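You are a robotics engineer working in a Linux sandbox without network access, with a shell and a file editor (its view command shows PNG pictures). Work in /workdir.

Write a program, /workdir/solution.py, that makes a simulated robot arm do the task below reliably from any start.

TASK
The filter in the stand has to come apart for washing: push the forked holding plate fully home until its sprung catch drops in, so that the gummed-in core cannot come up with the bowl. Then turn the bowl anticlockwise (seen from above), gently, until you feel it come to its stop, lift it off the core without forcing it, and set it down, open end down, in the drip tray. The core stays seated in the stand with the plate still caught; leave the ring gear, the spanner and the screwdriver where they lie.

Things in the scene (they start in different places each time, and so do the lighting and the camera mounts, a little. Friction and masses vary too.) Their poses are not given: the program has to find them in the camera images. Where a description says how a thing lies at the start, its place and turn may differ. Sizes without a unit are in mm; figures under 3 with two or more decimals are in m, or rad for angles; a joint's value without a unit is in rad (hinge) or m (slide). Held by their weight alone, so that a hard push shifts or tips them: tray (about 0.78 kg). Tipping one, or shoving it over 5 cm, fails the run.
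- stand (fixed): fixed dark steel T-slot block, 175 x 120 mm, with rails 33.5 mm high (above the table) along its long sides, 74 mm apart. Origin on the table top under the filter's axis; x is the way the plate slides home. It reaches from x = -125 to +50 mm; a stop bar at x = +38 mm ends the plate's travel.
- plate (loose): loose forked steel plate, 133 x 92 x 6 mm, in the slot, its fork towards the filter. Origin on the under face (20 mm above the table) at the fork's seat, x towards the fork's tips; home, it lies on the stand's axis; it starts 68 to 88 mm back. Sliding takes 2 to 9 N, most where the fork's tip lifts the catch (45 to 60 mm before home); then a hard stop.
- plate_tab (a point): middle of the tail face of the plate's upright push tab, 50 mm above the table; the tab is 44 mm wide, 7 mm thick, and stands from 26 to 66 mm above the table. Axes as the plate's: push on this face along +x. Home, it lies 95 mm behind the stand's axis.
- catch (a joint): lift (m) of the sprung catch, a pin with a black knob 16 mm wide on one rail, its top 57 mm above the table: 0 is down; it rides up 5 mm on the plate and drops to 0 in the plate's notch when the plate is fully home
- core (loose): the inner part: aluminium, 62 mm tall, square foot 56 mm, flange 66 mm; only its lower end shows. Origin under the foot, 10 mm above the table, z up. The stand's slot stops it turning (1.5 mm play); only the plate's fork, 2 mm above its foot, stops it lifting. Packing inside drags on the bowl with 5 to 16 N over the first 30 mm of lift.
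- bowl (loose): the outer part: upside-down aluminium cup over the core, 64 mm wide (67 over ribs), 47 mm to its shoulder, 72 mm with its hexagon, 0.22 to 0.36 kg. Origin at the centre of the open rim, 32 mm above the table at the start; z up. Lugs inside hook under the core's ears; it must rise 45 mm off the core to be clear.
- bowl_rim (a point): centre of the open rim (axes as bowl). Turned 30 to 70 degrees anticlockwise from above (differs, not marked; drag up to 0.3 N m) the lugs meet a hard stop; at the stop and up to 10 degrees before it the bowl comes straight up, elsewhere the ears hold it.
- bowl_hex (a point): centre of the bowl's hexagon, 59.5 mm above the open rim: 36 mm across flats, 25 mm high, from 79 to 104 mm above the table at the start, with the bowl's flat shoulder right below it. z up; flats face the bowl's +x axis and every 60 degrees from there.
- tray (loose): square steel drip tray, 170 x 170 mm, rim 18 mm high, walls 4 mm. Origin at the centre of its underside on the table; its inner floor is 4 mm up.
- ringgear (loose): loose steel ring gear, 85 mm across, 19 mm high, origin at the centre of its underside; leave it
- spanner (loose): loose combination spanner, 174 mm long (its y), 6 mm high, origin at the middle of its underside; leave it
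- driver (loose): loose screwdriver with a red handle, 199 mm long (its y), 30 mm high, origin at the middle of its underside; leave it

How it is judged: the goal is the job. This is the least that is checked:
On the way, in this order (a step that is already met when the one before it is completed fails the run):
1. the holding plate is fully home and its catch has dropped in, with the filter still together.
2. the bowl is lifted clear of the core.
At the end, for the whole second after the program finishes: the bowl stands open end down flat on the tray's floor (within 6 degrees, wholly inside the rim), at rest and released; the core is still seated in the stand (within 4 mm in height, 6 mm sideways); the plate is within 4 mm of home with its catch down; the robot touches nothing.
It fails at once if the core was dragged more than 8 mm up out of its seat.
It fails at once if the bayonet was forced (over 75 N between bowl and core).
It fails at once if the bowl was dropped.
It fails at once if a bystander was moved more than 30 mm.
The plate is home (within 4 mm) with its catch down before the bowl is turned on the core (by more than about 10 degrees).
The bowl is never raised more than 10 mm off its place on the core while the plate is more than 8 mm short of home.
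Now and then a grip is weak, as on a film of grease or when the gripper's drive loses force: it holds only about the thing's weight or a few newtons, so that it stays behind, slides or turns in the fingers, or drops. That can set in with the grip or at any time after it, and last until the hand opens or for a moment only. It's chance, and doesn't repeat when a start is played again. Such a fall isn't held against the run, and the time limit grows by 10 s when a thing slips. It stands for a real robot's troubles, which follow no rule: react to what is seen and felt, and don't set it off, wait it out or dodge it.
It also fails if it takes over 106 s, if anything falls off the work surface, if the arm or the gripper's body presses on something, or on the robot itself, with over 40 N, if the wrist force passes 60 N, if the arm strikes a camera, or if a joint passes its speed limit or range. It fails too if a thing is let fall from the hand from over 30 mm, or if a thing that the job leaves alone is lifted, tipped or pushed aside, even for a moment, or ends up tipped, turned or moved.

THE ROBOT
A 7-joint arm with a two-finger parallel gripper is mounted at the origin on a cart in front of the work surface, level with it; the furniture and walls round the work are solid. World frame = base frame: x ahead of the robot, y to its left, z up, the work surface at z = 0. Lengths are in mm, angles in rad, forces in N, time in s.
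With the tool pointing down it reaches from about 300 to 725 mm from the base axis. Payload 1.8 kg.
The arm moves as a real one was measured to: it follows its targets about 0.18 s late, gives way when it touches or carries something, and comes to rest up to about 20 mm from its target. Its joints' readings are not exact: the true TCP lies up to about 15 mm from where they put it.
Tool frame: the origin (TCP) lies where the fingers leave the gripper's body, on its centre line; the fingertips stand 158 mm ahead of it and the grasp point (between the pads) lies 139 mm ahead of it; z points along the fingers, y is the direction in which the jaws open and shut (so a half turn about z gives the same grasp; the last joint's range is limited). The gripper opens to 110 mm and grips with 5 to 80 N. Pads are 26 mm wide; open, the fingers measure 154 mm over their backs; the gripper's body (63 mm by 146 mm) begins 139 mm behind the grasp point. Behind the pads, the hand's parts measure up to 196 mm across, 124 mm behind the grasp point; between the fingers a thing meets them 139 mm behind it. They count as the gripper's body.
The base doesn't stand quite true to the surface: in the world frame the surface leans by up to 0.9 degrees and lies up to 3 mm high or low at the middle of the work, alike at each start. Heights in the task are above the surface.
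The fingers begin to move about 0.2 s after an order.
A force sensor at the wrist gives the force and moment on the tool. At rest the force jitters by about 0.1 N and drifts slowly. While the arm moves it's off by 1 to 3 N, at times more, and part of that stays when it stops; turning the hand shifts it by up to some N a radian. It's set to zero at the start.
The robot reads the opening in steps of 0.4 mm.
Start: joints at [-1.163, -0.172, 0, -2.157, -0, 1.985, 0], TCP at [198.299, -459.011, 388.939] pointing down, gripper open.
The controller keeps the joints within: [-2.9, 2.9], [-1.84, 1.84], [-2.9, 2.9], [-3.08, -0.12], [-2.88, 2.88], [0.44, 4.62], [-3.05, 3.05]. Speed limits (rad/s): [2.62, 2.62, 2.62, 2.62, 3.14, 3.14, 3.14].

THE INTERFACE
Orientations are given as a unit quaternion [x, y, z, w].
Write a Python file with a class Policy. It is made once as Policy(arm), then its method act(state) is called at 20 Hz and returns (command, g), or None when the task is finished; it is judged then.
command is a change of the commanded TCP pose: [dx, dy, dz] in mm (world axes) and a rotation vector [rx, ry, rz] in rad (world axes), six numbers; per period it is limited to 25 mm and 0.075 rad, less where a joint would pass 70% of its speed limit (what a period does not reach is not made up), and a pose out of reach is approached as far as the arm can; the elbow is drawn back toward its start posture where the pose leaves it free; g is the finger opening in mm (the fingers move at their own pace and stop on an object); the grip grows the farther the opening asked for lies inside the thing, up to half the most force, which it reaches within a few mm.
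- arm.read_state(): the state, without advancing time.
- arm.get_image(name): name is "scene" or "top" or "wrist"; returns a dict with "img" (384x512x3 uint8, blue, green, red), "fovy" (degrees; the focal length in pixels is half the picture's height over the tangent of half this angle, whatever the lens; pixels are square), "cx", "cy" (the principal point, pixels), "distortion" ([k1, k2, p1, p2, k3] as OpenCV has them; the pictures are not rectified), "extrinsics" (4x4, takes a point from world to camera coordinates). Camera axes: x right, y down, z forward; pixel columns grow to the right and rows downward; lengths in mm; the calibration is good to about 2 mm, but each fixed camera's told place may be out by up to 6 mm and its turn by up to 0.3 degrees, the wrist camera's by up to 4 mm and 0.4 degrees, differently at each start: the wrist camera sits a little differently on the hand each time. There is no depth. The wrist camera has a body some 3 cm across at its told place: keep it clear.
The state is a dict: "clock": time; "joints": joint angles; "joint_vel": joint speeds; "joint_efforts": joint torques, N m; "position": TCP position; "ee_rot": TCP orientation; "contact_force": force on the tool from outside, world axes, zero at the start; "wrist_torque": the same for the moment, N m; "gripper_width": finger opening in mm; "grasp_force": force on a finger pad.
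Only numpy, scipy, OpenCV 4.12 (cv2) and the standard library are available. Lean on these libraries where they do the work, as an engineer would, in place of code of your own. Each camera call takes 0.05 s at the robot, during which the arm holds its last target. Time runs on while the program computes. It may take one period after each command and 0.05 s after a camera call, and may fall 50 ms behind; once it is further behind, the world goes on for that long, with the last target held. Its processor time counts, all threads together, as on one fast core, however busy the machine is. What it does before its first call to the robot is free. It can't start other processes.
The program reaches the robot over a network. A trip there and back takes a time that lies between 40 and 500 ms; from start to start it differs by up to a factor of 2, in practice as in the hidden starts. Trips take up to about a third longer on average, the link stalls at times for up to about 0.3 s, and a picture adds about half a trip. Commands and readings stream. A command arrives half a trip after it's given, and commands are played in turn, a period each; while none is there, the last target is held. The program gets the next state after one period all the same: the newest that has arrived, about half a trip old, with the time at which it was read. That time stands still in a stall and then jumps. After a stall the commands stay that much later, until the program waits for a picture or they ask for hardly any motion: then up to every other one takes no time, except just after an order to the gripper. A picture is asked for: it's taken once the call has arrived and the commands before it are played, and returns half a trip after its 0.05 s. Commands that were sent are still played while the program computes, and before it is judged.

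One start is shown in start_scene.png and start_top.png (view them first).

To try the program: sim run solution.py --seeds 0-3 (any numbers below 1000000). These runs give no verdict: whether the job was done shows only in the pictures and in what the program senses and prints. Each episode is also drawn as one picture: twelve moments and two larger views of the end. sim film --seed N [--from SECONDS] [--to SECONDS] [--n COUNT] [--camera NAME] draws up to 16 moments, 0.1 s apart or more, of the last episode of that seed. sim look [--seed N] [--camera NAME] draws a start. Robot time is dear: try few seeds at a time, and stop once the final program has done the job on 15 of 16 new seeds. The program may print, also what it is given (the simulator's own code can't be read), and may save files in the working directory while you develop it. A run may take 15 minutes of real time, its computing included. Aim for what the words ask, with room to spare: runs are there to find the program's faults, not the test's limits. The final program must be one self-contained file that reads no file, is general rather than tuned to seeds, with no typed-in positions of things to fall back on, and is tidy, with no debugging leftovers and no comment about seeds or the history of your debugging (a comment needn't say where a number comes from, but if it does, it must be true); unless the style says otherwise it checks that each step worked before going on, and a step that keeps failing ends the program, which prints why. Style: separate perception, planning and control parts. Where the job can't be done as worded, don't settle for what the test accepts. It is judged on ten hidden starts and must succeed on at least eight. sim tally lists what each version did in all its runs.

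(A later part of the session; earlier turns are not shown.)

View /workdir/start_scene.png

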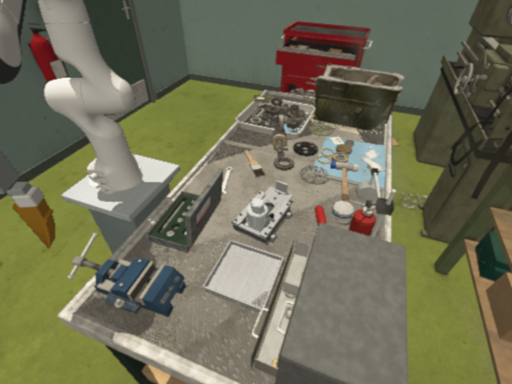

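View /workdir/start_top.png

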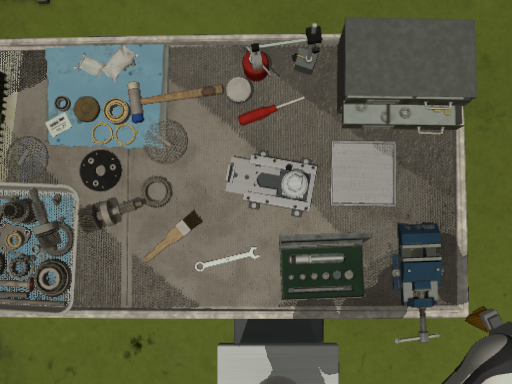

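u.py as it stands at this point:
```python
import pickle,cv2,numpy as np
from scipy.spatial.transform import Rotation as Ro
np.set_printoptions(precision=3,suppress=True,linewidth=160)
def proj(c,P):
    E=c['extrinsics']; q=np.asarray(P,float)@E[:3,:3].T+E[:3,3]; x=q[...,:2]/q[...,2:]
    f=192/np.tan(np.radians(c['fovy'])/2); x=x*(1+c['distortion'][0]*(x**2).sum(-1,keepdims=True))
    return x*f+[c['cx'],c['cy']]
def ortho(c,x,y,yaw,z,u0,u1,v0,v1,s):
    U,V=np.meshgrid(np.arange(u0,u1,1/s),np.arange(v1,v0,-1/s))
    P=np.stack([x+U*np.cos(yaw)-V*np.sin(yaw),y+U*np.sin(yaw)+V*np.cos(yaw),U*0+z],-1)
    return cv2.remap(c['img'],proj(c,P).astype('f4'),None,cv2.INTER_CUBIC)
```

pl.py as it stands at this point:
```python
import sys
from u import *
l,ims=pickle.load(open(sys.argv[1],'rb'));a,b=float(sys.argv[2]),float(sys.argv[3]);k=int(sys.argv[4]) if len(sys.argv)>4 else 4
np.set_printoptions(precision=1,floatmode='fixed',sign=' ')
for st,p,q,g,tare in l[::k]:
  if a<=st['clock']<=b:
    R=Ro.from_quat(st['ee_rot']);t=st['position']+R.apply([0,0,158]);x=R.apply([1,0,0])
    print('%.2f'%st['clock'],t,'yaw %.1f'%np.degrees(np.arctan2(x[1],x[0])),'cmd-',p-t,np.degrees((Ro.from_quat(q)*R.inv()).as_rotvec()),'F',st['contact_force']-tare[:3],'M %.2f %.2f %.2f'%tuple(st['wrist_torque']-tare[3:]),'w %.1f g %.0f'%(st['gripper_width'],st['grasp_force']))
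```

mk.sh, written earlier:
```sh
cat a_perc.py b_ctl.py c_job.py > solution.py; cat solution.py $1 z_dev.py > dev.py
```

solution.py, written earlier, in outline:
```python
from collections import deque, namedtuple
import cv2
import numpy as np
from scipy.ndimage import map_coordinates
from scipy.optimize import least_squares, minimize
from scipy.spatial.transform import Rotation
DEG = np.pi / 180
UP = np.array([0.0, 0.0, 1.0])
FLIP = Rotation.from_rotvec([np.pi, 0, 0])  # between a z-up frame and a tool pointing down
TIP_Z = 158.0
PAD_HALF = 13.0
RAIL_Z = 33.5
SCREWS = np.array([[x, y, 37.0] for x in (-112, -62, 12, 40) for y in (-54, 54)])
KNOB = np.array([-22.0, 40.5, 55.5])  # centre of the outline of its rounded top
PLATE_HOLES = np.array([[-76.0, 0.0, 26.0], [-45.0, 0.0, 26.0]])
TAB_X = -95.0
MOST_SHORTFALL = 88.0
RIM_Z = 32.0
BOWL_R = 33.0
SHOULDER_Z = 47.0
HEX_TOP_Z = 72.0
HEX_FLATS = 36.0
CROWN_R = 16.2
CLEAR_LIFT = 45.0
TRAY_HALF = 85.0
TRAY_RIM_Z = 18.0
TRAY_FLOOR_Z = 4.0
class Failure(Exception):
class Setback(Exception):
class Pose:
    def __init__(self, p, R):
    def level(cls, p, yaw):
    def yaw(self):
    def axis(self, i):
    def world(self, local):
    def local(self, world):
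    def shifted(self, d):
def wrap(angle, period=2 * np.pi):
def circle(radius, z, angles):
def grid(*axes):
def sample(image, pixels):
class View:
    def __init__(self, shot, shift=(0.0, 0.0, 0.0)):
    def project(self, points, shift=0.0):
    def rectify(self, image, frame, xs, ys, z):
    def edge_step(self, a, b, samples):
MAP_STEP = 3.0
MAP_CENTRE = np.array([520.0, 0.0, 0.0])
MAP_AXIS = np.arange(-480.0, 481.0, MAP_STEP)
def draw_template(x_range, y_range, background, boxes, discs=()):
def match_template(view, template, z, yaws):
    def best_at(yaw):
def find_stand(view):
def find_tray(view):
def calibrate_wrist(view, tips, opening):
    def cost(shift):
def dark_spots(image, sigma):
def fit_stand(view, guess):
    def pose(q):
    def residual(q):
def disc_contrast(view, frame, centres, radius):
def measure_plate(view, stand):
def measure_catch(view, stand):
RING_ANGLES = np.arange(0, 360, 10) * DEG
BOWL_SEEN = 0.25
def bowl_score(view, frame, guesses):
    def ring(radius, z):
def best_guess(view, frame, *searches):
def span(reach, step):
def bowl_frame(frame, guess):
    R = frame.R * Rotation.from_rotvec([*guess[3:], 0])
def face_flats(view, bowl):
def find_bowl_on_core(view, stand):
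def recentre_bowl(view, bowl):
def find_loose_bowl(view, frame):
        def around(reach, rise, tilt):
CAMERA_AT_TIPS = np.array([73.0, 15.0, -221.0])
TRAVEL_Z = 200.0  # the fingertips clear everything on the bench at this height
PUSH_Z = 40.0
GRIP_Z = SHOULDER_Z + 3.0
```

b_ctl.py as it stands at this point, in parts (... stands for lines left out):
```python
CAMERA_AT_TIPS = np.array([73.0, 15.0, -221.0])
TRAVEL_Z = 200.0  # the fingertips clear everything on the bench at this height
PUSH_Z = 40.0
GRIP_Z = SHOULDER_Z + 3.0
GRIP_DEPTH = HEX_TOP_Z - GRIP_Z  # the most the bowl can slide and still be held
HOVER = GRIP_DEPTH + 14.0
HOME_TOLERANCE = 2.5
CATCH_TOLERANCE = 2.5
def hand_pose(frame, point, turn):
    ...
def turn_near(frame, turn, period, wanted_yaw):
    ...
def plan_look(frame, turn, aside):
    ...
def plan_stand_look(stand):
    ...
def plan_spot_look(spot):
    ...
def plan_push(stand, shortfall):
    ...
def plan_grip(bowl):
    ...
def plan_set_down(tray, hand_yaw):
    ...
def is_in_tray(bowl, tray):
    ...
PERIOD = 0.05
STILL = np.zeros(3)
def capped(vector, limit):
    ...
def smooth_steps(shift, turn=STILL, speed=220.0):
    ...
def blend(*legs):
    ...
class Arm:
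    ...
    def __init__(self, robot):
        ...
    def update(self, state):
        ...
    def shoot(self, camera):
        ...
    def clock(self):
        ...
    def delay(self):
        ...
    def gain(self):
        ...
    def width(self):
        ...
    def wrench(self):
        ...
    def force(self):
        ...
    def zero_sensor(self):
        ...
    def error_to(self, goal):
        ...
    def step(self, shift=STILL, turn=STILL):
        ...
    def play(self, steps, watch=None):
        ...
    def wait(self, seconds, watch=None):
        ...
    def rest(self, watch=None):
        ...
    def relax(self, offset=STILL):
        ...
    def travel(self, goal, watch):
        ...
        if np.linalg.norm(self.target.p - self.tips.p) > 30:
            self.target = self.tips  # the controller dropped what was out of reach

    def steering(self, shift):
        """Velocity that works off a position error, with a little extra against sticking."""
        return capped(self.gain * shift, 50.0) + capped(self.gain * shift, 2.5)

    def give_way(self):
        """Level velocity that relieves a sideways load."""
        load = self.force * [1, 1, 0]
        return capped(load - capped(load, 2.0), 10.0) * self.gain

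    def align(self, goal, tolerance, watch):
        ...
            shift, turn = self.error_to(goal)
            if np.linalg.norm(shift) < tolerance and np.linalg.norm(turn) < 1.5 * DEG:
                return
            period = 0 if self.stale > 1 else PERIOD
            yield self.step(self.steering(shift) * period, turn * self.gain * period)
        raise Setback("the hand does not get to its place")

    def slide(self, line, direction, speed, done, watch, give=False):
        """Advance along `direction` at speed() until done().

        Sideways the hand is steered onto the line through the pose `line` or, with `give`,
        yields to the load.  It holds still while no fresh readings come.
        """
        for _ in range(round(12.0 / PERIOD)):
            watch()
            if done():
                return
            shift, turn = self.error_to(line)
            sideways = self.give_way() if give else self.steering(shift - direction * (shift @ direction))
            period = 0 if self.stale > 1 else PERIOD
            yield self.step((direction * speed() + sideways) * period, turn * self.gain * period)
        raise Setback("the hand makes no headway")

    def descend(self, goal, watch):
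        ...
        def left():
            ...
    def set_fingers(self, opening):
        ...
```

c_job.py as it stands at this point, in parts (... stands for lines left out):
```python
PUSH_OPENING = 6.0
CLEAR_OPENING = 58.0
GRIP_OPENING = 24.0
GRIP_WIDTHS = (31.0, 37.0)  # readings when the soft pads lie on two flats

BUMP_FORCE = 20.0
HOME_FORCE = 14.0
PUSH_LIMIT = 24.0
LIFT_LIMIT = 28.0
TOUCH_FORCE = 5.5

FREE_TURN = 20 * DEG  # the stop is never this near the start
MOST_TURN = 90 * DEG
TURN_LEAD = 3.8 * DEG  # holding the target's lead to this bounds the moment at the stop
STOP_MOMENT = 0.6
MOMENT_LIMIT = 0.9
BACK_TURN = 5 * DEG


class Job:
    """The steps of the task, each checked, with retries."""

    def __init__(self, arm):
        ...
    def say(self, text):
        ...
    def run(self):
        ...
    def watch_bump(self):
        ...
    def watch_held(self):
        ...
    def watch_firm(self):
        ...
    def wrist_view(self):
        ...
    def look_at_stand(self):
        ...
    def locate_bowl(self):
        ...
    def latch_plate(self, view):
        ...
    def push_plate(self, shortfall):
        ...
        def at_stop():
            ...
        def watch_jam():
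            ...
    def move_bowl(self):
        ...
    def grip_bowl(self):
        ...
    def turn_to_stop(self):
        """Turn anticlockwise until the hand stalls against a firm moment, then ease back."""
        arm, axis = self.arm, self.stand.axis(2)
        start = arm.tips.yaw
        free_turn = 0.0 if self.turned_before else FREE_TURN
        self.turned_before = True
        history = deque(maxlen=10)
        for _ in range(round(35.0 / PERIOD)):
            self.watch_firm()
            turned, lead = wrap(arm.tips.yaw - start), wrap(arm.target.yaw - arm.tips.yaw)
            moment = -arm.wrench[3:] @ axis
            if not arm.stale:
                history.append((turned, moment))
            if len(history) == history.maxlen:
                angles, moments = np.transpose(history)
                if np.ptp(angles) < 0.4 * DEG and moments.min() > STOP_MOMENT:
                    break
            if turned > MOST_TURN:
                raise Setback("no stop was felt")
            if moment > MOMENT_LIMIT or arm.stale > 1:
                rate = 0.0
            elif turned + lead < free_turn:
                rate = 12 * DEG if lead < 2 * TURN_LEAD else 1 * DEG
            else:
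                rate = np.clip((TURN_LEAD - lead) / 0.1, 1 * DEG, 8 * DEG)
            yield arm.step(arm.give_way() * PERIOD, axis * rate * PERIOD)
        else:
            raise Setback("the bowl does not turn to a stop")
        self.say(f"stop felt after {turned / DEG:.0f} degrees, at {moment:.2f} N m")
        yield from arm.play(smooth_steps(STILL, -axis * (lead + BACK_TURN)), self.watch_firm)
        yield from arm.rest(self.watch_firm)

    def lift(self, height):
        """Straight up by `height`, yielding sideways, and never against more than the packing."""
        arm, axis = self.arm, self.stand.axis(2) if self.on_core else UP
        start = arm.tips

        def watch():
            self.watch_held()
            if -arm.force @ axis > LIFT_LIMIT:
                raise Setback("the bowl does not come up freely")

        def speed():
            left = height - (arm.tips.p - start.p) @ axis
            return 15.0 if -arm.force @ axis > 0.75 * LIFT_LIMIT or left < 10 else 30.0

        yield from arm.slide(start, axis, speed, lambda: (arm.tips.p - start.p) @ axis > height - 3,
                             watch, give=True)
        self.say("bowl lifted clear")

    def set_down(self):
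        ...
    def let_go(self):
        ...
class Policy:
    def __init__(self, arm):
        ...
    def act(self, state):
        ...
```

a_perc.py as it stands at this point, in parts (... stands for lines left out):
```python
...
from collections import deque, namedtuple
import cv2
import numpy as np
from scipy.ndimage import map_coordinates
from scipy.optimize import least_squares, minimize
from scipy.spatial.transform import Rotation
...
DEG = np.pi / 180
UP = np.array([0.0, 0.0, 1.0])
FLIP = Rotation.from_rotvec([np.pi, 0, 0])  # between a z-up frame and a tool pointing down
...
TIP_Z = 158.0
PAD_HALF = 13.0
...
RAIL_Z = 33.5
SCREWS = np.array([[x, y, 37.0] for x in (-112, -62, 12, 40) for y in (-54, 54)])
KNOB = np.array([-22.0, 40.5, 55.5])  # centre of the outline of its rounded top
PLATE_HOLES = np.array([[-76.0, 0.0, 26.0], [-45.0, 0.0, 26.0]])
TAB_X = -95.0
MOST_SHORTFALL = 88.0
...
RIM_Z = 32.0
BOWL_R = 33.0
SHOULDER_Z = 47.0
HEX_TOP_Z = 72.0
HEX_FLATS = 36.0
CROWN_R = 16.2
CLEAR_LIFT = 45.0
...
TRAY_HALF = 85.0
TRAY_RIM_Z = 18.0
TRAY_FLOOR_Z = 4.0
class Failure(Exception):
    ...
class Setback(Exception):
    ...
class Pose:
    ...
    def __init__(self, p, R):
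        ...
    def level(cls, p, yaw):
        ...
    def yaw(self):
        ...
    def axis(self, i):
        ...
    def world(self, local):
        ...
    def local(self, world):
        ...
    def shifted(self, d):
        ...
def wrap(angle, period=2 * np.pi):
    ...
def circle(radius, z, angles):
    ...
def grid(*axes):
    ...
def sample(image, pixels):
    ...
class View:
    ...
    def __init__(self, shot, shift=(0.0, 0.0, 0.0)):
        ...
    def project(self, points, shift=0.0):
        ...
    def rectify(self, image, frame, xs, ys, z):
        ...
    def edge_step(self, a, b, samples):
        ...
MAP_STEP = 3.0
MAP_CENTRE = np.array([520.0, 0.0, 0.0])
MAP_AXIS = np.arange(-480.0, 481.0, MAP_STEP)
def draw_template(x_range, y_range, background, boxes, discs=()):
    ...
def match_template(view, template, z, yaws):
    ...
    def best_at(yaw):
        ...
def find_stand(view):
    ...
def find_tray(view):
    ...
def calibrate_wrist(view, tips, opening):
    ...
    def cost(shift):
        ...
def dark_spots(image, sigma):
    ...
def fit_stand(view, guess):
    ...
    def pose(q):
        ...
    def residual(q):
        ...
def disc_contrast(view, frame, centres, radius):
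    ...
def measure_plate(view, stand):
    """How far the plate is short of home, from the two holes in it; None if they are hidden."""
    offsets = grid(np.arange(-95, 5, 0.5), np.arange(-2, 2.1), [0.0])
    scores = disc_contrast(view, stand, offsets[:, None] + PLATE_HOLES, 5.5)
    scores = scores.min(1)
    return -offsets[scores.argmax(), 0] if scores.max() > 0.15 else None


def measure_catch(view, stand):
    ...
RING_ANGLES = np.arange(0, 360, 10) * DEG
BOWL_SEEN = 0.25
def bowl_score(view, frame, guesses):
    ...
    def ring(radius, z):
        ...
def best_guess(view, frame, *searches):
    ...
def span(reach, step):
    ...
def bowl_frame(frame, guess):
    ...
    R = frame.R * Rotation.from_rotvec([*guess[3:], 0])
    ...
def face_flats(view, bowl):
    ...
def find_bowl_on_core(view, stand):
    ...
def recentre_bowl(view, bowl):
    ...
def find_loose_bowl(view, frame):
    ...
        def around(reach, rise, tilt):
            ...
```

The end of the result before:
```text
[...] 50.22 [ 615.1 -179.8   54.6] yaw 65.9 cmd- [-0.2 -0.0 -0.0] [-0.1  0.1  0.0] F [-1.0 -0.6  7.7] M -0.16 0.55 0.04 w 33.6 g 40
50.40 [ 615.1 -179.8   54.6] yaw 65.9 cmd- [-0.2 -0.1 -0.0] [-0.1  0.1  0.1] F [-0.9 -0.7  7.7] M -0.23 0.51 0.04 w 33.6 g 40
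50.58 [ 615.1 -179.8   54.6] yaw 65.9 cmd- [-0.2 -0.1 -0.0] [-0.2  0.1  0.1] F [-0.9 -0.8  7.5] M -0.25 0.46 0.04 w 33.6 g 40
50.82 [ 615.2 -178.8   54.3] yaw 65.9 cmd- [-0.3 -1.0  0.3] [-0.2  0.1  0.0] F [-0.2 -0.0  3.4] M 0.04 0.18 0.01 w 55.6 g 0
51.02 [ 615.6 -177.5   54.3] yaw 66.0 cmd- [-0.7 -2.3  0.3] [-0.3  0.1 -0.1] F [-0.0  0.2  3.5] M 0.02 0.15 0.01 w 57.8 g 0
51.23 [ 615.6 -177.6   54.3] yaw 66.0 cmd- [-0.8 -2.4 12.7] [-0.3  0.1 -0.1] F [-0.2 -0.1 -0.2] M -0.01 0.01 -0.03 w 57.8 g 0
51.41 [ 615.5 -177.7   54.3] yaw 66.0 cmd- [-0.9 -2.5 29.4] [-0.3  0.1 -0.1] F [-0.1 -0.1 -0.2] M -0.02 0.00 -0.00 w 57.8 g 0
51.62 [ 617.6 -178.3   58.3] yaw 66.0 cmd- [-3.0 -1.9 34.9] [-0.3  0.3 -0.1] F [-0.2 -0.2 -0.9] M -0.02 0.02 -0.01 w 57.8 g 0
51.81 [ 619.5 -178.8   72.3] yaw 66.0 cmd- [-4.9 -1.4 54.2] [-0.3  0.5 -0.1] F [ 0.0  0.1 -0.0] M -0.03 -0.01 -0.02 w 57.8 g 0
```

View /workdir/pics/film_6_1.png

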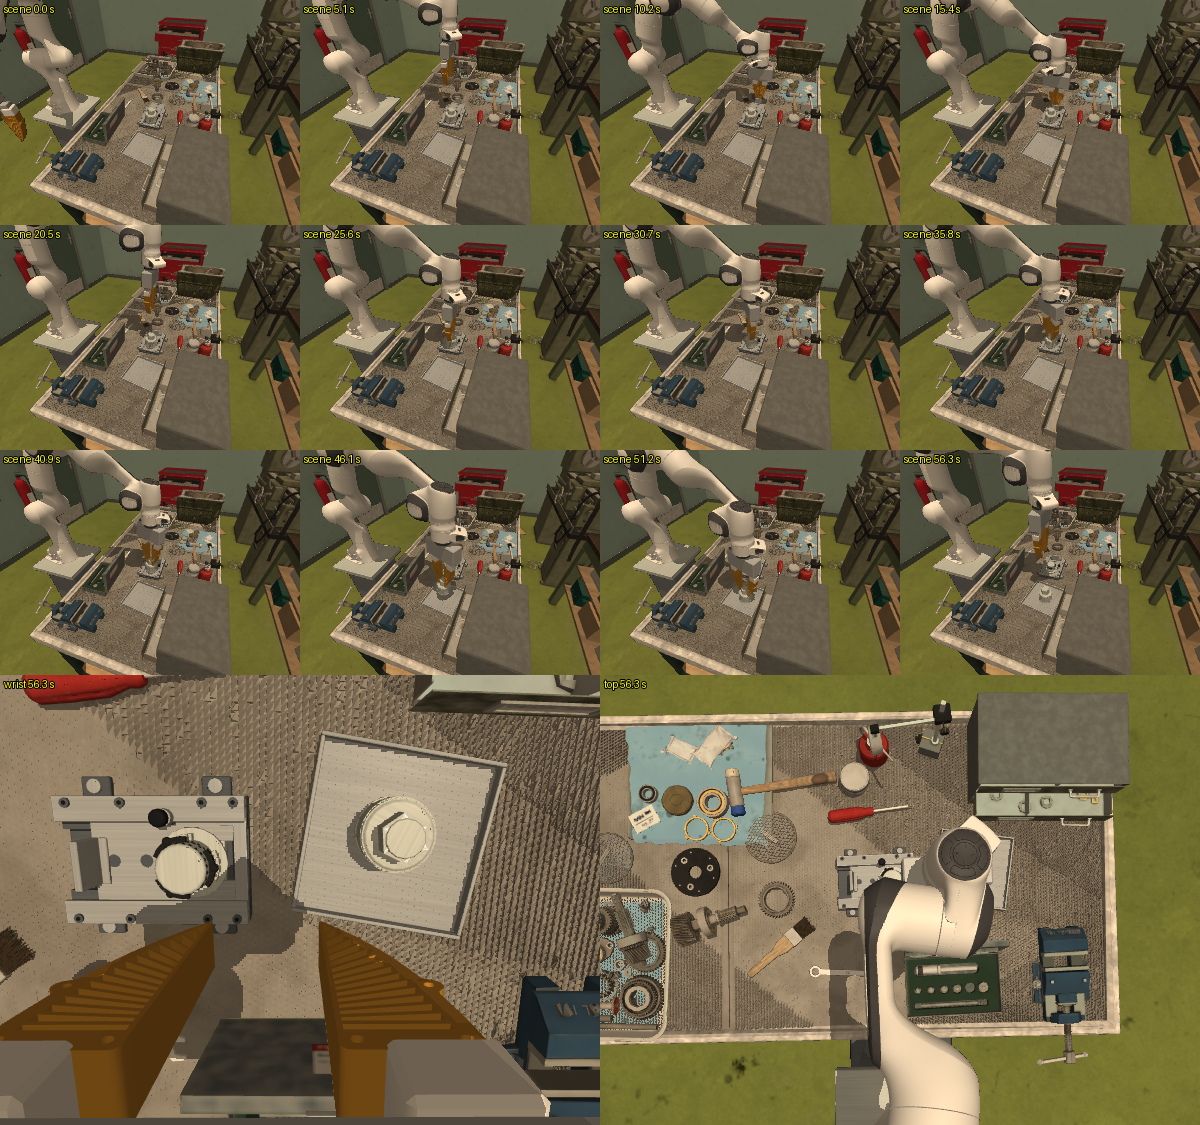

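```bash
cd /workdir; python3 - <<'E'
s=open('b_ctl.py').read()
a=s.index("    def give_way");b=s.index("    def align")
s=s[:a]+s[b:]
s=s.replace("give=False","guided=False").replace('''line through the pose `line` or, with `give`,
        yields to the load.  It holds still while no fresh readings come.''','''line through the pose `line`, unless it is
        `guided` by what it holds.  It holds still while no fresh readings come.''').replace("self.give_way() if give else","STILL if guided else")
open('b_ctl.py','w').write(s)
s=open('c_job.py').read()
s=s.replace("arm.give_way() * PERIOD","STILL").replace("give=True","guided=self.on_core").replace(", yielding sideways, and never against more than the packing",", giving up if more than the packing holds the bowl back").replace("LIFT_LIMIT = 28","LIFT_LIMIT = 30").replace("STOP_MOMENT = 0.6","STOP_MOMENT = 0.65")
open('c_job.py','w').write(s)
E
sh mk.sh; sim run dev.py --seeds 2-5
```

```text
seed 2: ran (58.33 s, 0.92 s of it while the program computed)
  peaks (forces smoothed over 0.04 s; joint_speed as a share of its limit): {'wrist_N': 18.92, 'joint_speed': 0.41}
  printed:
    stand [ 0.61  2.58 -0.16] [607.05  79.58   4.72] [   0.52   -0.75 -100.79] 0.45
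      5.8 s  plate 76.5 mm from home, catch -0.2 mm up
    stand [ 0.61  2.58 -0.16] [607.18  79.45   4.94] [   0.79   -0.23 -100.68] 0.4722
     21.6 s  plate -0.5 mm from home, catch -1.5 mm up
    on core 0.5527541 [  1.   0. 103.   0.   0.]
    recentre 0.47832447 [-2.25 -0.25 72.    0.    0.  ]
    grip 28.5667 (array([ 1.26, -0.65,  1.3 ]), array([-0.,  0.,  0.])) 34.398 [-1.46 -0.34  2.57 -0.23  0.58  0.02]
     41.0 s  stop felt after 51 degrees, at 1.01 N m
     45.3 s  bowl lifted clear
    down 51.7333 (array([-2.99, -0.14,  5.91]), array([-0.  ,  0.01, -0.  ])) [-1.82  1.24 10.54  0.22  0.68 -0.  ]
    loose 0.66461754 [-1.11 -8.79 68.  ] [-0.5 -0.5]
    in tray frame [-5.44 -5.97 -3.77]
     56.5 s  done: the bowl stands in the tray
    d/r1553.pk
seed 3: ran (54.1 s, 0.93 s of it while the program computed)
  peaks (forces smoothed over 0.04 s; joint_speed as a share of its limit): {'wrist_N': 19.5, 'joint_speed': 0.45}
  printed:
    stand [-0.29  0.17 -2.8 ] [625.53 -90.78   1.86] [  1.28  -0.04 -75.27] 0.425
      4.3 s  plate 83.0 mm from home, catch -0.8 mm up
    stand [-0.29  0.17 -2.8 ] [625.29 -90.85   1.42] [  0.86   0.06 -75.28] 0.4611333333333334
     19.6 s  plate -0.5 mm from home, catch -2.0 mm up
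    on core 0.56537974 [  1.   1. 103.   0.   0.]
    recentre 0.33663934 [-3.5  -0.25 72.    0.    0.  ]
    grip 27.3667 (array([-1.77,  0.47, -0.18]), array([-0.  ,  0.01,  0.  ])) 34.02 [-1.56 -0.48  1.22 -0.31  0.67 -0.01]
     37.6 s  stop felt after 50 degrees, at 0.86 N m
     42.0 s  bowl lifted clear
    down 47.7167 (array([-2.14,  0.02,  3.88]), array([-0.  ,  0.01,  0.  ])) [-1.54  0.9   9.24  0.34  0.7  -0.02]
    loose 0.32944095 [-2.91 -5.75 73.  ] [ 0.5 -0.5]
    in tray frame [-2.96 -1.42  0.56]
     52.3 s  done: the bowl stands in the tray
    d/r91162.pk
seed 4: ran (61.76 s, 0.97 s of it while the program computed)
  peaks (forces smoothed over 0.04 s; joint_speed as a share of its limit): {'wrist_N': 17.82, 'joint_speed': 0.46}
  printed:
    stand [-0.57 -1.03  0.7 ] [618.17 -59.45   1.41] [   0.32   -0.57 -100.62] 0.5388999999999999
      5.0 s  plate 76.5 mm from home, catch -0.2 mm up
    stand [-0.57 -1.03  0.7 ] [617.95 -59.92   1.53] [   0.48   -0.55 -100.63] 0.5444666666666658
     21.4 s  plate -0.5 mm from home, catch -0.5 mm up
    on core 0.68151283 [  2.   0. 103.   0.   0.]
    recentre 0.58431834 [-2.25 -2.   72.    0.    0.  ]
    grip 29.775 (array([-2.1 , -1.36, -0.63]), array([-0.  ,  0.01, -0.  ])) 34.02 [-0.99  0.22  1.55  0.2   0.23  0.01]
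     44.4 s  stop felt after 60 degrees, at 1.00 N m
     48.8 s  bowl lifted clear
    down 54.6167 (array([-3.32,  0.64,  2.75]), array([-0.  ,  0.01,  0.  ])) [-2.14  0.41 11.85  0.38  0.94  0.01]
    loose 0.5923004 [-1.76 -6.99 70.  ] [ 0.5 -0.5]
    in tray frame [ 2.8  -5.12 -1.87]
     59.8 s  done: the bowl stands in the tray
    d/r93883.pk
seed 5: ran (66.21 s, 1.08 s of it while the program computed)
  peaks (forces smoothed over 0.04 s; joint_speed as a share of its limit): {'wrist_N': 17.96, 'joint_speed': 0.45}
  printed:
    stand [ 0.89 -3.23 -0.23] [552.61 -16.33   4.08] [  1.06  -0.53 -98.66] 0.41666666666666646
      4.7 s  plate 74.0 mm from home, catch -1.2 mm up
    stand [ 0.89 -3.23 -0.23] [552.87 -15.8    3.72] [  0.99  -0.45 -98.64] 0.48886666666666634
     20.0 s  plate -0.5 mm from home, catch -1.8 mm up
    on core 0.5923951 [  2.    0.5 103.    0.    0. ]
    recentre 0.6304234 [-1.75 -1.75 72.    0.    0.  ]
    grip 26.5667 (array([ 0.95, -0.52,  0.18]), array([-0.,  0., -0.])) 35.154 [-0.18 -0.25  0.38 -0.01  0.07  0.02]
     26.6 s  the grip on the hexagon is not firm
    stand [ 0.89 -3.23 -0.23] [553.06 -15.65   3.66] [  1.39  -0.29 -98.64] 0.4666666666666671
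    on core 0.59762233 [  2.   1. 103.   0.   0.]
    recentre 0.6401125 [-1.75 -1.5  72.    0.    0.  ]
    grip 37.5417 (array([ 1.08, -0.14,  0.94]), array([ 0.,  0., -0.])) 33.264 [-0.69 -0.03  0.79 -0.02  0.16  0.01]
     49.4 s  stop felt after 68 degrees, at 0.95 N m
     53.3 s  bowl lifted clear
    down 59.5083 (array([-2.32,  1.8 ,  5.47]), array([ 0.  ,  0.01, -0.01])) [-1.91  0.69 11.57  0.36  0.74 -0.01]
    loose 0.5156938 [-2.12 -5.19 68.  ] [-1.  -0.5]
    in tray frame [-6.22 -3.31 -4.4 ]
     64.3 s  done: the bowl stands in the tray
    d/r92670.pk
seed 2 drawn, picture: /workdir/pics/film_10_2.png
seed 3 drawn, picture: /workdir/pics/film_10_3.png
seed 4 drawn, picture: /workdir/pics/film_10_4.png
seed 5 drawn, picture: /workdir/pics/film_10_5.png
4 run
```

```bash
cd /workdir; cat > tq.py <<'E'
import sys
from u import *
F=sys.argv[1:];im=np.full((200*len(F),1400,3),255,'u1')
for k,f in enumerate(F):
    l,_=pickle.load(open(f,'rb'));a=[]
    for st,p,q,g,tare in l:
        if g==24:
            x=Ro.from_quat(st['ee_rot']).apply([1,0,0]);a.append([st['clock'],np.degrees(np.arctan2(x[1],x[0])),tare[5]-st['wrist_torque'][2],st['gripper_width'],tare[2]-st['contact_force'][2],st['grasp_force']])
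    a=np.array(a);print(f,'max M %.2f'%a[:,2].max(),'max Fz %.1f'%a[:,4].max(),'w',a[20:,3].min(),a[20:,3].max(),'g',a[20:,5].min())
    x=np.arange(len(a))*2.2
    for y in(0,.65,1): cv2.line(im,(0,int(200*k+180-140*y)),(1400,int(200*k+180-140*y)),(200,200,200))
    for y,c in((a[:,2],(0,0,255)),((a[:,1]-a[0,1])/80,(0,150,0)),(a[:,4]/30,(255,0,0))): cv2.polylines(im,[np.int32(np.c_[x,200*k+180-140*y])],False,c)
cv2.imwrite('m2.png',im)
E
python3 tq.py d/r1553.pk d/r91162.pk d/r93883.pk d/r92670.pk; python3 pl.py d/r92670.pk 26 28 2|cut -c1-6,90-; python3 -c "
from u import *
o=[]
for f in 'd/r1553.pk d/r91162.pk d/r93883.pk d/r92670.pk'.split():
    i=pickle.load(open(f,'rb'))[1];o.append(np.hstack([c['img'] for n,c,s in i[-3:]]))
cv2.imwrite('m.png',np.vstack(o))"
```

View /workdir/m2.png

View /workdir/m.png

```text
d/r1553.pk max M 1.04 max Fz 19.7 w 34.398 34.398 g 39.992597601586795
d/r91162.pk max M 1.01 max Fz 20.3 w 34.02 34.02 g 39.96297687684681
d/r93883.pk max M 1.06 max Fz 18.3 w 33.642 34.02 g 39.82749850433038
d/r92670.pk max M 0.98 max Fz 16.9 w 33.264 57.834 g 0.0
26.09 .1] M -0.01 0.06 0.01 w 53.3 g 0
26.18 .5] M -0.38 0.02 0.00 w 34.0 g 40
26.27 .5] M 0.04 0.12 0.02 w 34.0 g 40
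26.38 .3] M 0.01 0.07 0.02 w 34.4 g 18
26.48 .3] M -0.02 0.05 0.02 w 35.2 g 10
26.57 .4] M 0.01 0.07 0.02 w 35.2 g 10
26.68 .4] M -0.01 0.06 0.03 w 35.2 g 10
26.78 .4] M -0.02 0.06 0.01 w 35.2 g 10
26.87 .4] M -0.04 0.07 0.03 w 35.2 g 10
26.98 .4] M -0.13 0.07 0.03 w 35.2 g 10
27.09 .3] M -0.19 0.06 0.02 w 35.2 g 10
27.19 .3] M -0.20 0.04 0.01 w 35.2 g 10
27.28 .4] M -0.24 0.08 0.01 w 35.2 g 10
27.38 .3] M -0.20 0.06 0.01 w 35.2 g 10
27.45 .4] M -0.22 0.05 0.01 w 35.2 g 10
27.45 .4] M -0.22 0.05 0.01 w 35.2 g 10
27.69 .3] M -0.04 0.05 0.01 w 54.4 g 0
27.78 .2] M -0.00 0.05 -0.00 w 57.5 g 0
27.89 .1] M -0.02 0.04 0.01 w 57.8 g 0
27.99 .0] M -0.01 0.01 -0.00 w 57.8 g 0
```

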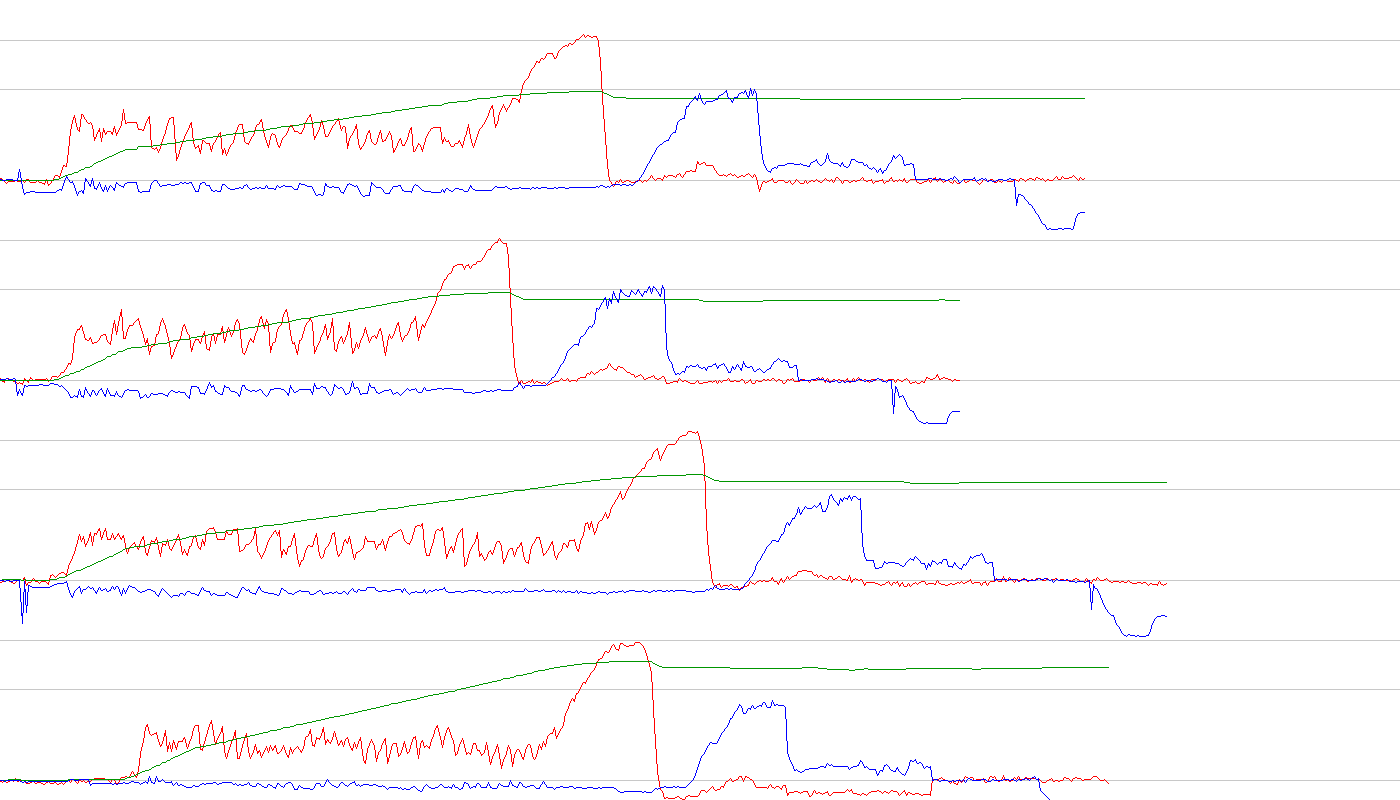

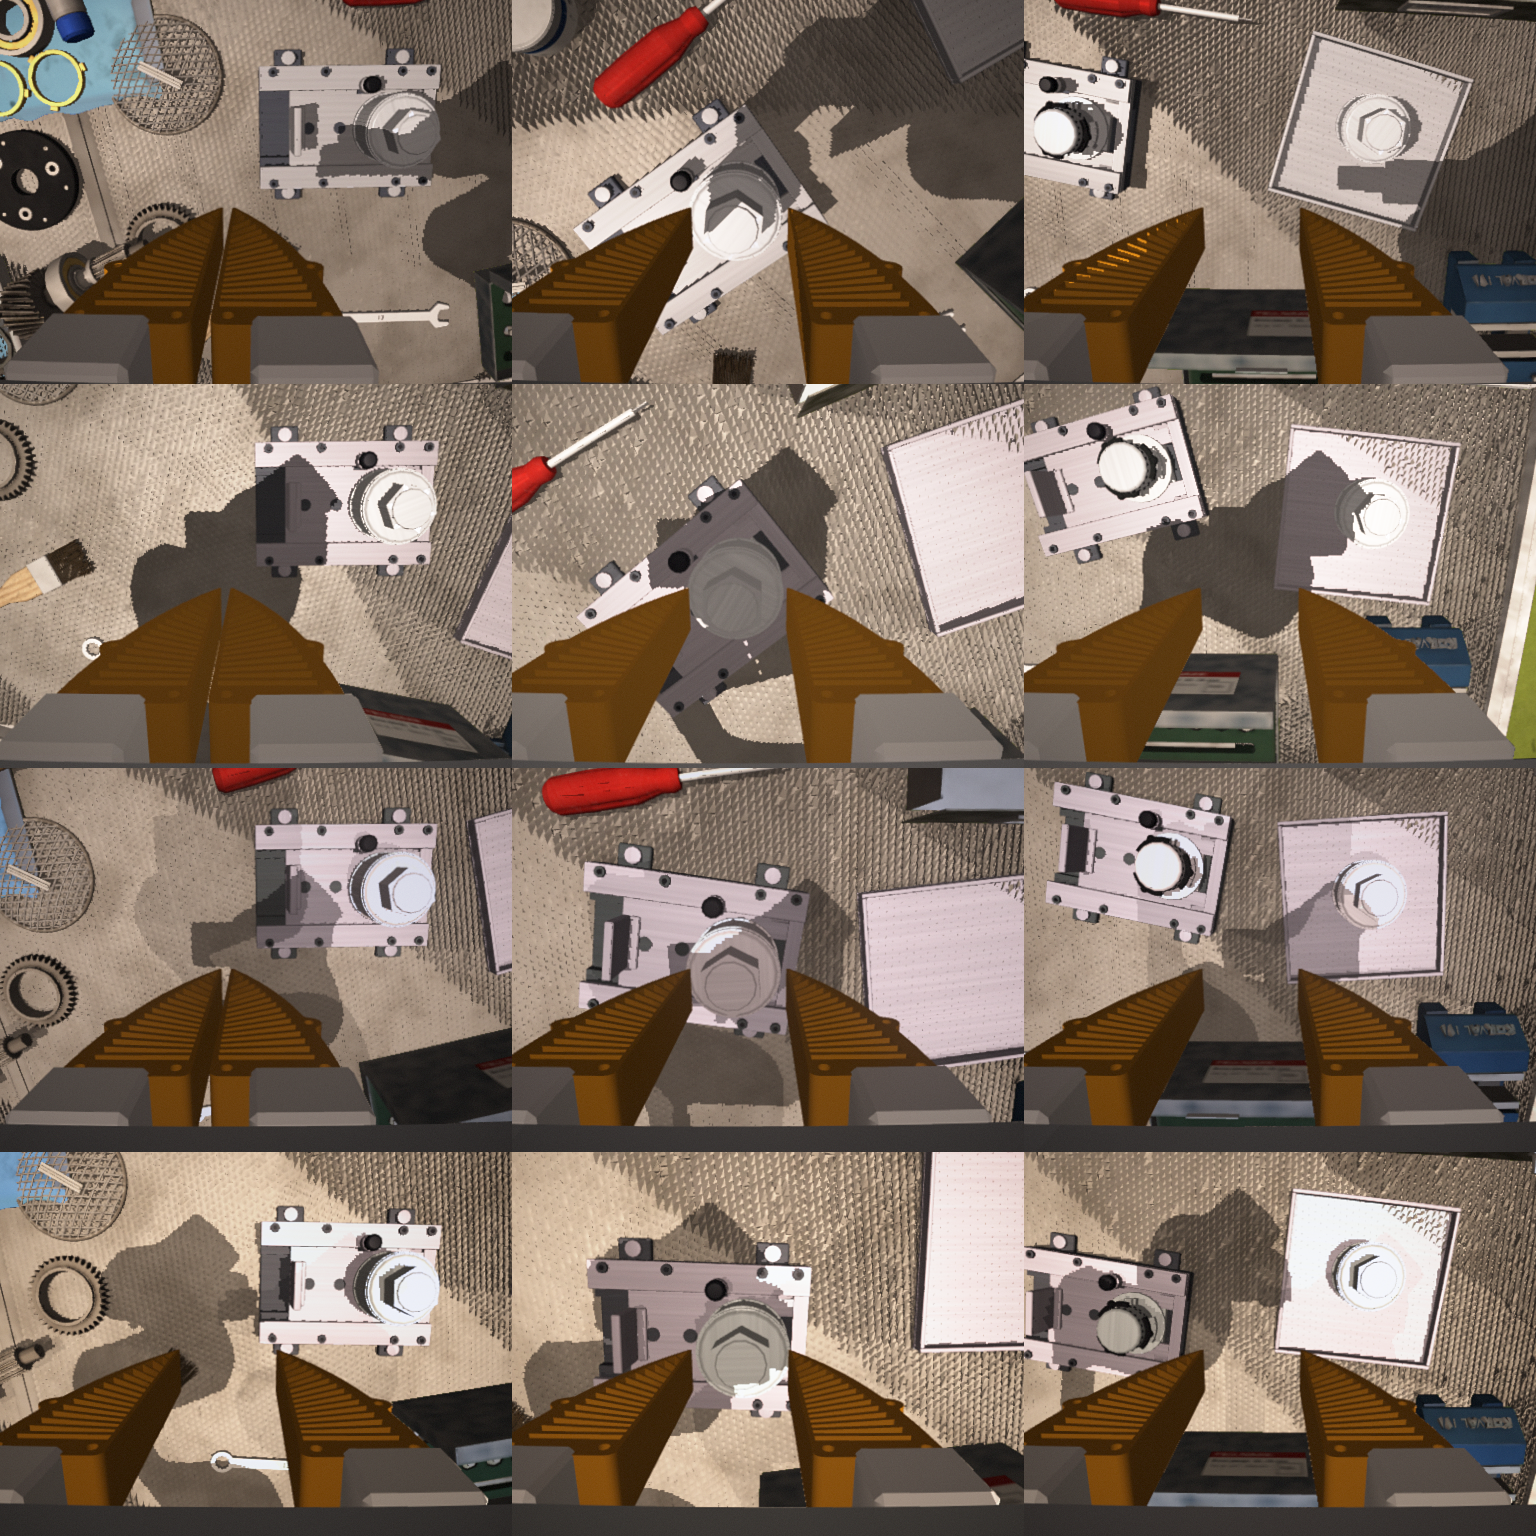

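```bash
cd /workdir; python3 - <<'E'
s=open('c_job.py').read()
a=s.index("        history = deque(maxlen=10)");b=s.index("            if turned > MOST_TURN")
s=s[:a]+'''        moments = deque([0.0], maxlen=5)
        for _ in range(round(35.0 / PERIOD)):
            self.watch_firm()
            turned, lead = wrap(arm.tips.yaw - start), wrap(arm.target.yaw - arm.tips.yaw)
            moment = -arm.wrench[3:] @ axis
            if not arm.stale:
                moments.append(moment)
            if min(moments) > STOP_MOMENT:
                break
'''+s[b:]
s=s.replace("STOP_MOMENT = 0.65","STOP_MOMENT = 0.62  # above the peaks of the drag").replace("MOMENT_LIMIT = 0.9\n","").replace("moment > MOMENT_LIMIT or","moment > STOP_MOMENT + 0.05 or").replace("BACK_TURN = 5","BACK_TURN = 5.5")
s=s.replace("until the hand stalls against a firm moment","until the moment stays well above the drag")
open('c_job.py','w').write(s)
s=open('a_perc.py').read()
s=s.replace("    scores = scores.min(1)\n","    print('holes', scores[scores.min(1).argmax()])\n    scores = scores.min(1)\n")
open('a_perc.py','w').write(s)
E
sh mk.sh; cat > t5.py <<'E'
import pickle,sys
from solution import *
np.set_printoptions(precision=2,suppress=True,linewidth=160)
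def tips(st): R=Rotation.from_quat(st['ee_rot']);return Pose(st['position']+R.apply([0,0,158]),R)
for f in sys.argv[1:]:
    l,ims=pickle.load(open(f,'rb'));print(f)
    g=find_stand(View(ims[0][1]));n,c,st=ims[1];sh=calibrate_wrist(View(c),tips(st),st['gripper_width'])
    for n,c,st in ims[1:3]:
        v=View(c,sh);s=fit_stand(v,g);measure_plate(v,s);print('  hex',wrap(find_bowl_on_core(v,s).yaw-s.yaw)/DEG)
    v=View(ims[-1][1],sh);print(' bare:');find_bowl_on_core(v,s);find_loose_bowl(v,Pose.level(s.p+[0,60,0],0))
    v=View(ims[1][1],sh);print(' clutter:');find_loose_bowl(v,Pose.level(s.p+[0,250,0],0))
E
python3 t5.py d/r89879.pk d/r1553.pk d/r91162.pk d/r93883.pk d/r92670.pk
```

```text
d/r89879.pk
holes [0.43 0.45]
on core 0.5502789 [  2.   0. 103.   0.   0.]
  hex 3.000111271633133
holes [0.37 0.36]
on core 0.5445549 [  2.   0. 103.   0.   0.]
  hex 2.999947379959302
 bare:
on core 0.16960995 [ -2.  -1. 123.   0.   0.]
loose 0.25195497 [ 10.14 -89.47 139.  ] [21.5 15.5]
 clutter:
loose 0.25510028 [ 80.3    8.61 110.  ] [-17. -32.]
d/r1553.pk
holes [0.52 0.59]
on core 0.5400953 [  1.   0. 104.   0.   0.]
  hex 19.001525206081077
holes [0.52 0.62]
on core 0.55788416 [  1.   0. 103.   0.   0.]
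  hex 23.998798497947757
 bare:
on core 0.10375892 [  1.   2. 115.   0.   0.]
loose 0.3299629 [   6.59 -123.26  149.  ] [-7.  -3.5]
 clutter:
loose 0.5182583 [ 89.59   1.4  150.  ] [  5.5 -20.5]
d/r91162.pk
holes [0.63 0.6 ]
on core 0.61514294 [  1.    1.5 104.    0.    0. ]
  hex 20.995326834747093
holes [0.49 0.52]
on core 0.59036326 [  1.   1. 103.   0.   0.]
  hex 19.996651919582725
 bare:
on core 0.11241212 [  0.   1. 146.   0.   0.]
loose 0.24002635 [  -5.19 -102.1   149.  ] [-3.5  8. ]
 clutter:
loose 0.178264 [-125.61   31.32  106.  ] [ 6.5 29.5]
d/r93883.pk
holes [0.5  0.52]
on core 0.71313345 [  2.   0. 103.   0.   0.]
  hex 11.000477434968314
holes [0.46 0.48]
on core 0.6564498 [  2.   0. 103.   0.   0.]
  hex 9.00017588921994
 bare:
on core 0.14309585 [ -2.  -2. 130.   0.   0.]
loose 0.27120292 [ -2.69 -87.94 126.  ] [25.5  5.5]
 clutter:
loose 0.298217 [-14.15  44.15 157.  ] [-2.   4.5]
d/r92670.pk
holes [0.57 0.64]
on core 0.62479335 [  2.   1. 103.   0.   0.]
  hex 3.9995420133300112
holes [0.54 0.51]
on core 0.59722316 [  2.   0. 103.   0.   0.]
  hex 2.9998263025596437
 bare:
on core 0.1330872 [ -2.  -2. 123.   0.   0.]
loose 0.30151486 [  21.54 -108.55  158.  ] [25. 23.]
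 clutter:
loose 0.14780167 [-145.03 -110.94  110.  ] [  8.5 -16. ]
```

```bash
cd /workdir; cat > inj.py <<'E'

_J = Job
class Job(_J):
    n = 0; did = set()
    def push_plate(s, shortfall):
        if HALF and 'p' not in s.did:
            s.did.add('p'); g = super().push_plate(shortfall)
            for c in g:
                if s.stand.local(s.arm.tips.p)[0] > -108 - HALF and s.arm.tips.p[2] < 60: return
                yield c
        else: yield from super().push_plate(shortfall)
    def watch_held(s):
        super().watch_held()
        p = s.stand.local(s.arm.tips.p)
        if LIFT and 'l' not in s.did and p[2] > 82 + LIFT: s.did.add('l'); s.arm.opening = 58; raise Setback('inject lift')
        d = np.linalg.norm(p[:2]) if DROP > 0 else -np.linalg.norm((s.arm.tips.p - s.tray.p)[:2])
        if DROP and 'd' not in s.did and d > DROP:
            s.did.add('d'); s.arm.opening = 58; s.k = 0
        if 'd' in s.did and 'e' not in s.did and s.arm.width > 40: s.did.add('e'); print('dropped at', p, s.tray.local(s.arm.tips.p)); raise Setback('inject drop')
E
t(){ (echo "HALF,LIFT,DROP=$2"; cat inj.py) > i.py; sh mk.sh i.py; sim run dev.py --seeds $1; }; t 6 25,12,0; t 7 0,0,8
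```

```text
seed 6: ran (78.36 s, 1.03 s of it while the program computed)
  peaks (forces smoothed over 0.04 s; joint_speed as a share of its limit): {'wrist_N': 17.93, 'joint_speed': 0.44}
  printed:
    stand [ 0.77  1.02 -4.53] [ 609.4  -115.39    1.43] [  0.4   -0.94 -90.6 ] 0.45280000000000004
    holes [0.7  0.75]
      4.5 s  plate 68.5 mm from home, catch -0.5 mm up
    stand [ 0.77  1.02 -4.53] [ 609.72 -115.06    1.27] [  0.8   -0.64 -90.57] 0.5278
    holes [0.61 0.64]
     18.1 s  plate 10.0 mm from home, catch 3.8 mm up
    stand [ 0.77  1.02 -4.53] [ 609.69 -114.78    1.33] [  0.88  -0.49 -90.63] 0.49723333333333364
    holes [0.66 0.74]
     31.8 s  plate -0.5 mm from home, catch -1.0 mm up
    on core 0.619308 [  1.   1. 105.   0.   0.]
    recentre 0.59592164 [-2.   -0.75 72.    0.    0.  ]
    grip 38.95 (array([ 0.94, -1.03,  1.56]), array([-0.,  0.,  0.])) 34.02 [-0.83  0.04  1.01 -0.09  0.4   0.03]
     48.2 s  stop felt after 46 degrees, at 0.79 N m
     51.6 s  inject lift
    stand [ 0.77  1.02 -4.53] [ 609.63 -114.89    1.08] [  0.98  -0.47 -90.65] 0.4638999999999998
    on core 0.7843126 [  1.   0. 113.   0.   0.]
    recentre 0.75942147 [-2.75 -2.25 72.    0.    0.  ]
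    grip 63.3667 (array([ 0.14,  0.68, -1.13]), array([0., 0., 0.])) 34.02 [ 0.23 -0.51  1.31  0.02  0.07  0.02]
     66.1 s  bowl lifted clear
    down 72.0167 (array([-3.68,  0.68,  3.61]), array([ 0.  ,  0.01, -0.  ])) [-1.1   1.03 10.92  0.3   0.64 -0.01]
    loose 0.77359205 [-1.26 -6.78 69.  ] [-0.5  0.5]
    in tray frame [-5.1  -4.27 -3.34]
     76.5 s  done: the bowl stands in the tray
    d/r61747.pk
seed 6 drawn, picture: /workdir/pics/film_11_6.png
1 run
seed 7: ran (106.67 s, 3.17 s of it while the program computed)
  peaks (forces smoothed over 0.04 s; joint_speed as a share of its limit): {'wrist_N': 19.17, 'joint_speed': 0.44}
  printed:
    stand [-1.13  0.57 -2.23] [530.7  -14.75   4.06] [  0.54  -0.41 -95.52] 0.5
    holes [0.55 0.56]
      5.0 s  plate 82.0 mm from home, catch -0.8 mm up
    stand [-1.13  0.57 -2.23] [530.86 -14.39   3.45] [  0.58  -0.41 -95.6 ] 0.5277333333333336
    holes [0.52 0.54]
     21.5 s  plate -0.5 mm from home, catch -1.8 mm up
    on core 0.66116345 [  1.5   0.5 103.    0.    0. ]
    recentre 0.516436 [-2.25 -1.5  72.    0.    0.  ]
    grip 28.8083 (array([ 0.6 , -0.49,  0.28]), array([0., 0., 0.])) 33.642 [-1.47  0.07  2.83  0.    0.41  0.  ]
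     38.2 s  stop felt after 52 degrees, at 0.68 N m
     42.4 s  bowl lifted clear
    dropped at [ -1.1    6.68 161.81] [ 65.8  323.82 161.26]
     42.9 s  inject drop
    stand [-1.13  0.57 -2.23] [530.51 -14.87   3.27] [  0.02  -0.74 -95.58] 0.5277333333333336
    on core 0.12856139 [ -2.   -2.5 132.    0.    0. ]
    loose 0.33972394 [  6.13  17.44 156.  ] [-29.5 -14.5]
    in tray frame [ 74.41 298.6   94.74]
    recentre 0.13260774 [-4.75  2.   72.    0.    0.  ]
    grip 56.275 (array([-0.28, -0.05,  0.14]), array([ 0., -0., -0.])) 24.192 [ 0.17  0.36 -0.29  0.01  0.04  0.  ]
     56.3 s  the bowl slipped out of the fingers
    stand [-1.13  0.57 -2.23] [530.91 -14.11   3.45] [  0.58  -0.29 -95.59] 0.5277666666666668
    on core 0.12792405 [ -1.  -2. 130.   0.   0.]
    loose 0.34667164 [  4.77   9.52 140.  ] [19.   6.5]
    in tray frame [ 70.33 356.06  71.77]
    recentre 0.13750324 [ 9.5   6.25 72.    0.    0.  ]
    grip 70.9333 (array([-1.44, -0.22,  1.67]), array([-0., -0., -0.])) 24.192 [-0.15  0.17 -0.19 -0.03  0.03  0.01]
     70.9 s  the bowl slipped out of the fingers
    stand [-1.13  0.57 -2.23] [530.68 -14.97   3.23] [  0.52  -0.32 -95.59] 0.5111333333333343
    on core 0.112714365 [ -2.   2. 121.   0.   0.]
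    loose 0.30947936 [  3.47  15.27 149.  ] [ -3.5 -11. ]
    in tray frame [ 80.   327.13  77.63]
    recentre 0.15732253 [ 7.5 -7.  72.   0.   0. ]
    grip 85.2333 (array([-2.16,  0.64, -0.5 ]), array([ 0., -0.,  0.])) 24.192 [-0.54 -0.13  0.6   0.01  0.03  0.01]
     85.2 s  the bowl slipped out of the fingers
    stand [-1.13  0.57 -2.23] [530.89 -14.13   3.41] [  0.51  -0.22 -95.58] 0.511133333333332
    on core 0.10285707 [  2.  -1. 145.   0.   0.]
    loose 0.28120956 [  5.21  18.6  164.  ] [ -2.  -23.5]
    in tray frame [ 97.95 326.12  97.37]
    recentre 0.19507647 [ 3.75 -2.75 72.    0.    0.  ]
    grip 98.7 (array([ 1.62, -0.04,  1.23]), array([ 0., -0.,  0.])) 24.192 [-0.09 -0.32  0.23  0.02  0.02 -0.01]
     98.7 s  the bowl slipped out of the fingers
    stand [-1.13  0.57 -2.23] [530.86 -14.23   3.5 ] [  0.5   -0.39 -95.54] 0.5055333333333332
    on core 0.08802819 [ -1.  -1. 142.   0.   0.]
    loose 0.3569941 [  2.2    9.49 134.  ] [  3. -11.]
    in tray frame [ 80.19 330.38  62.87]
    stopped: the bowl is not in the tray after five tries
    d/r68134.pk
seed 7 drawn, picture: /workdir/pics/film_12_7.png
1 run
```

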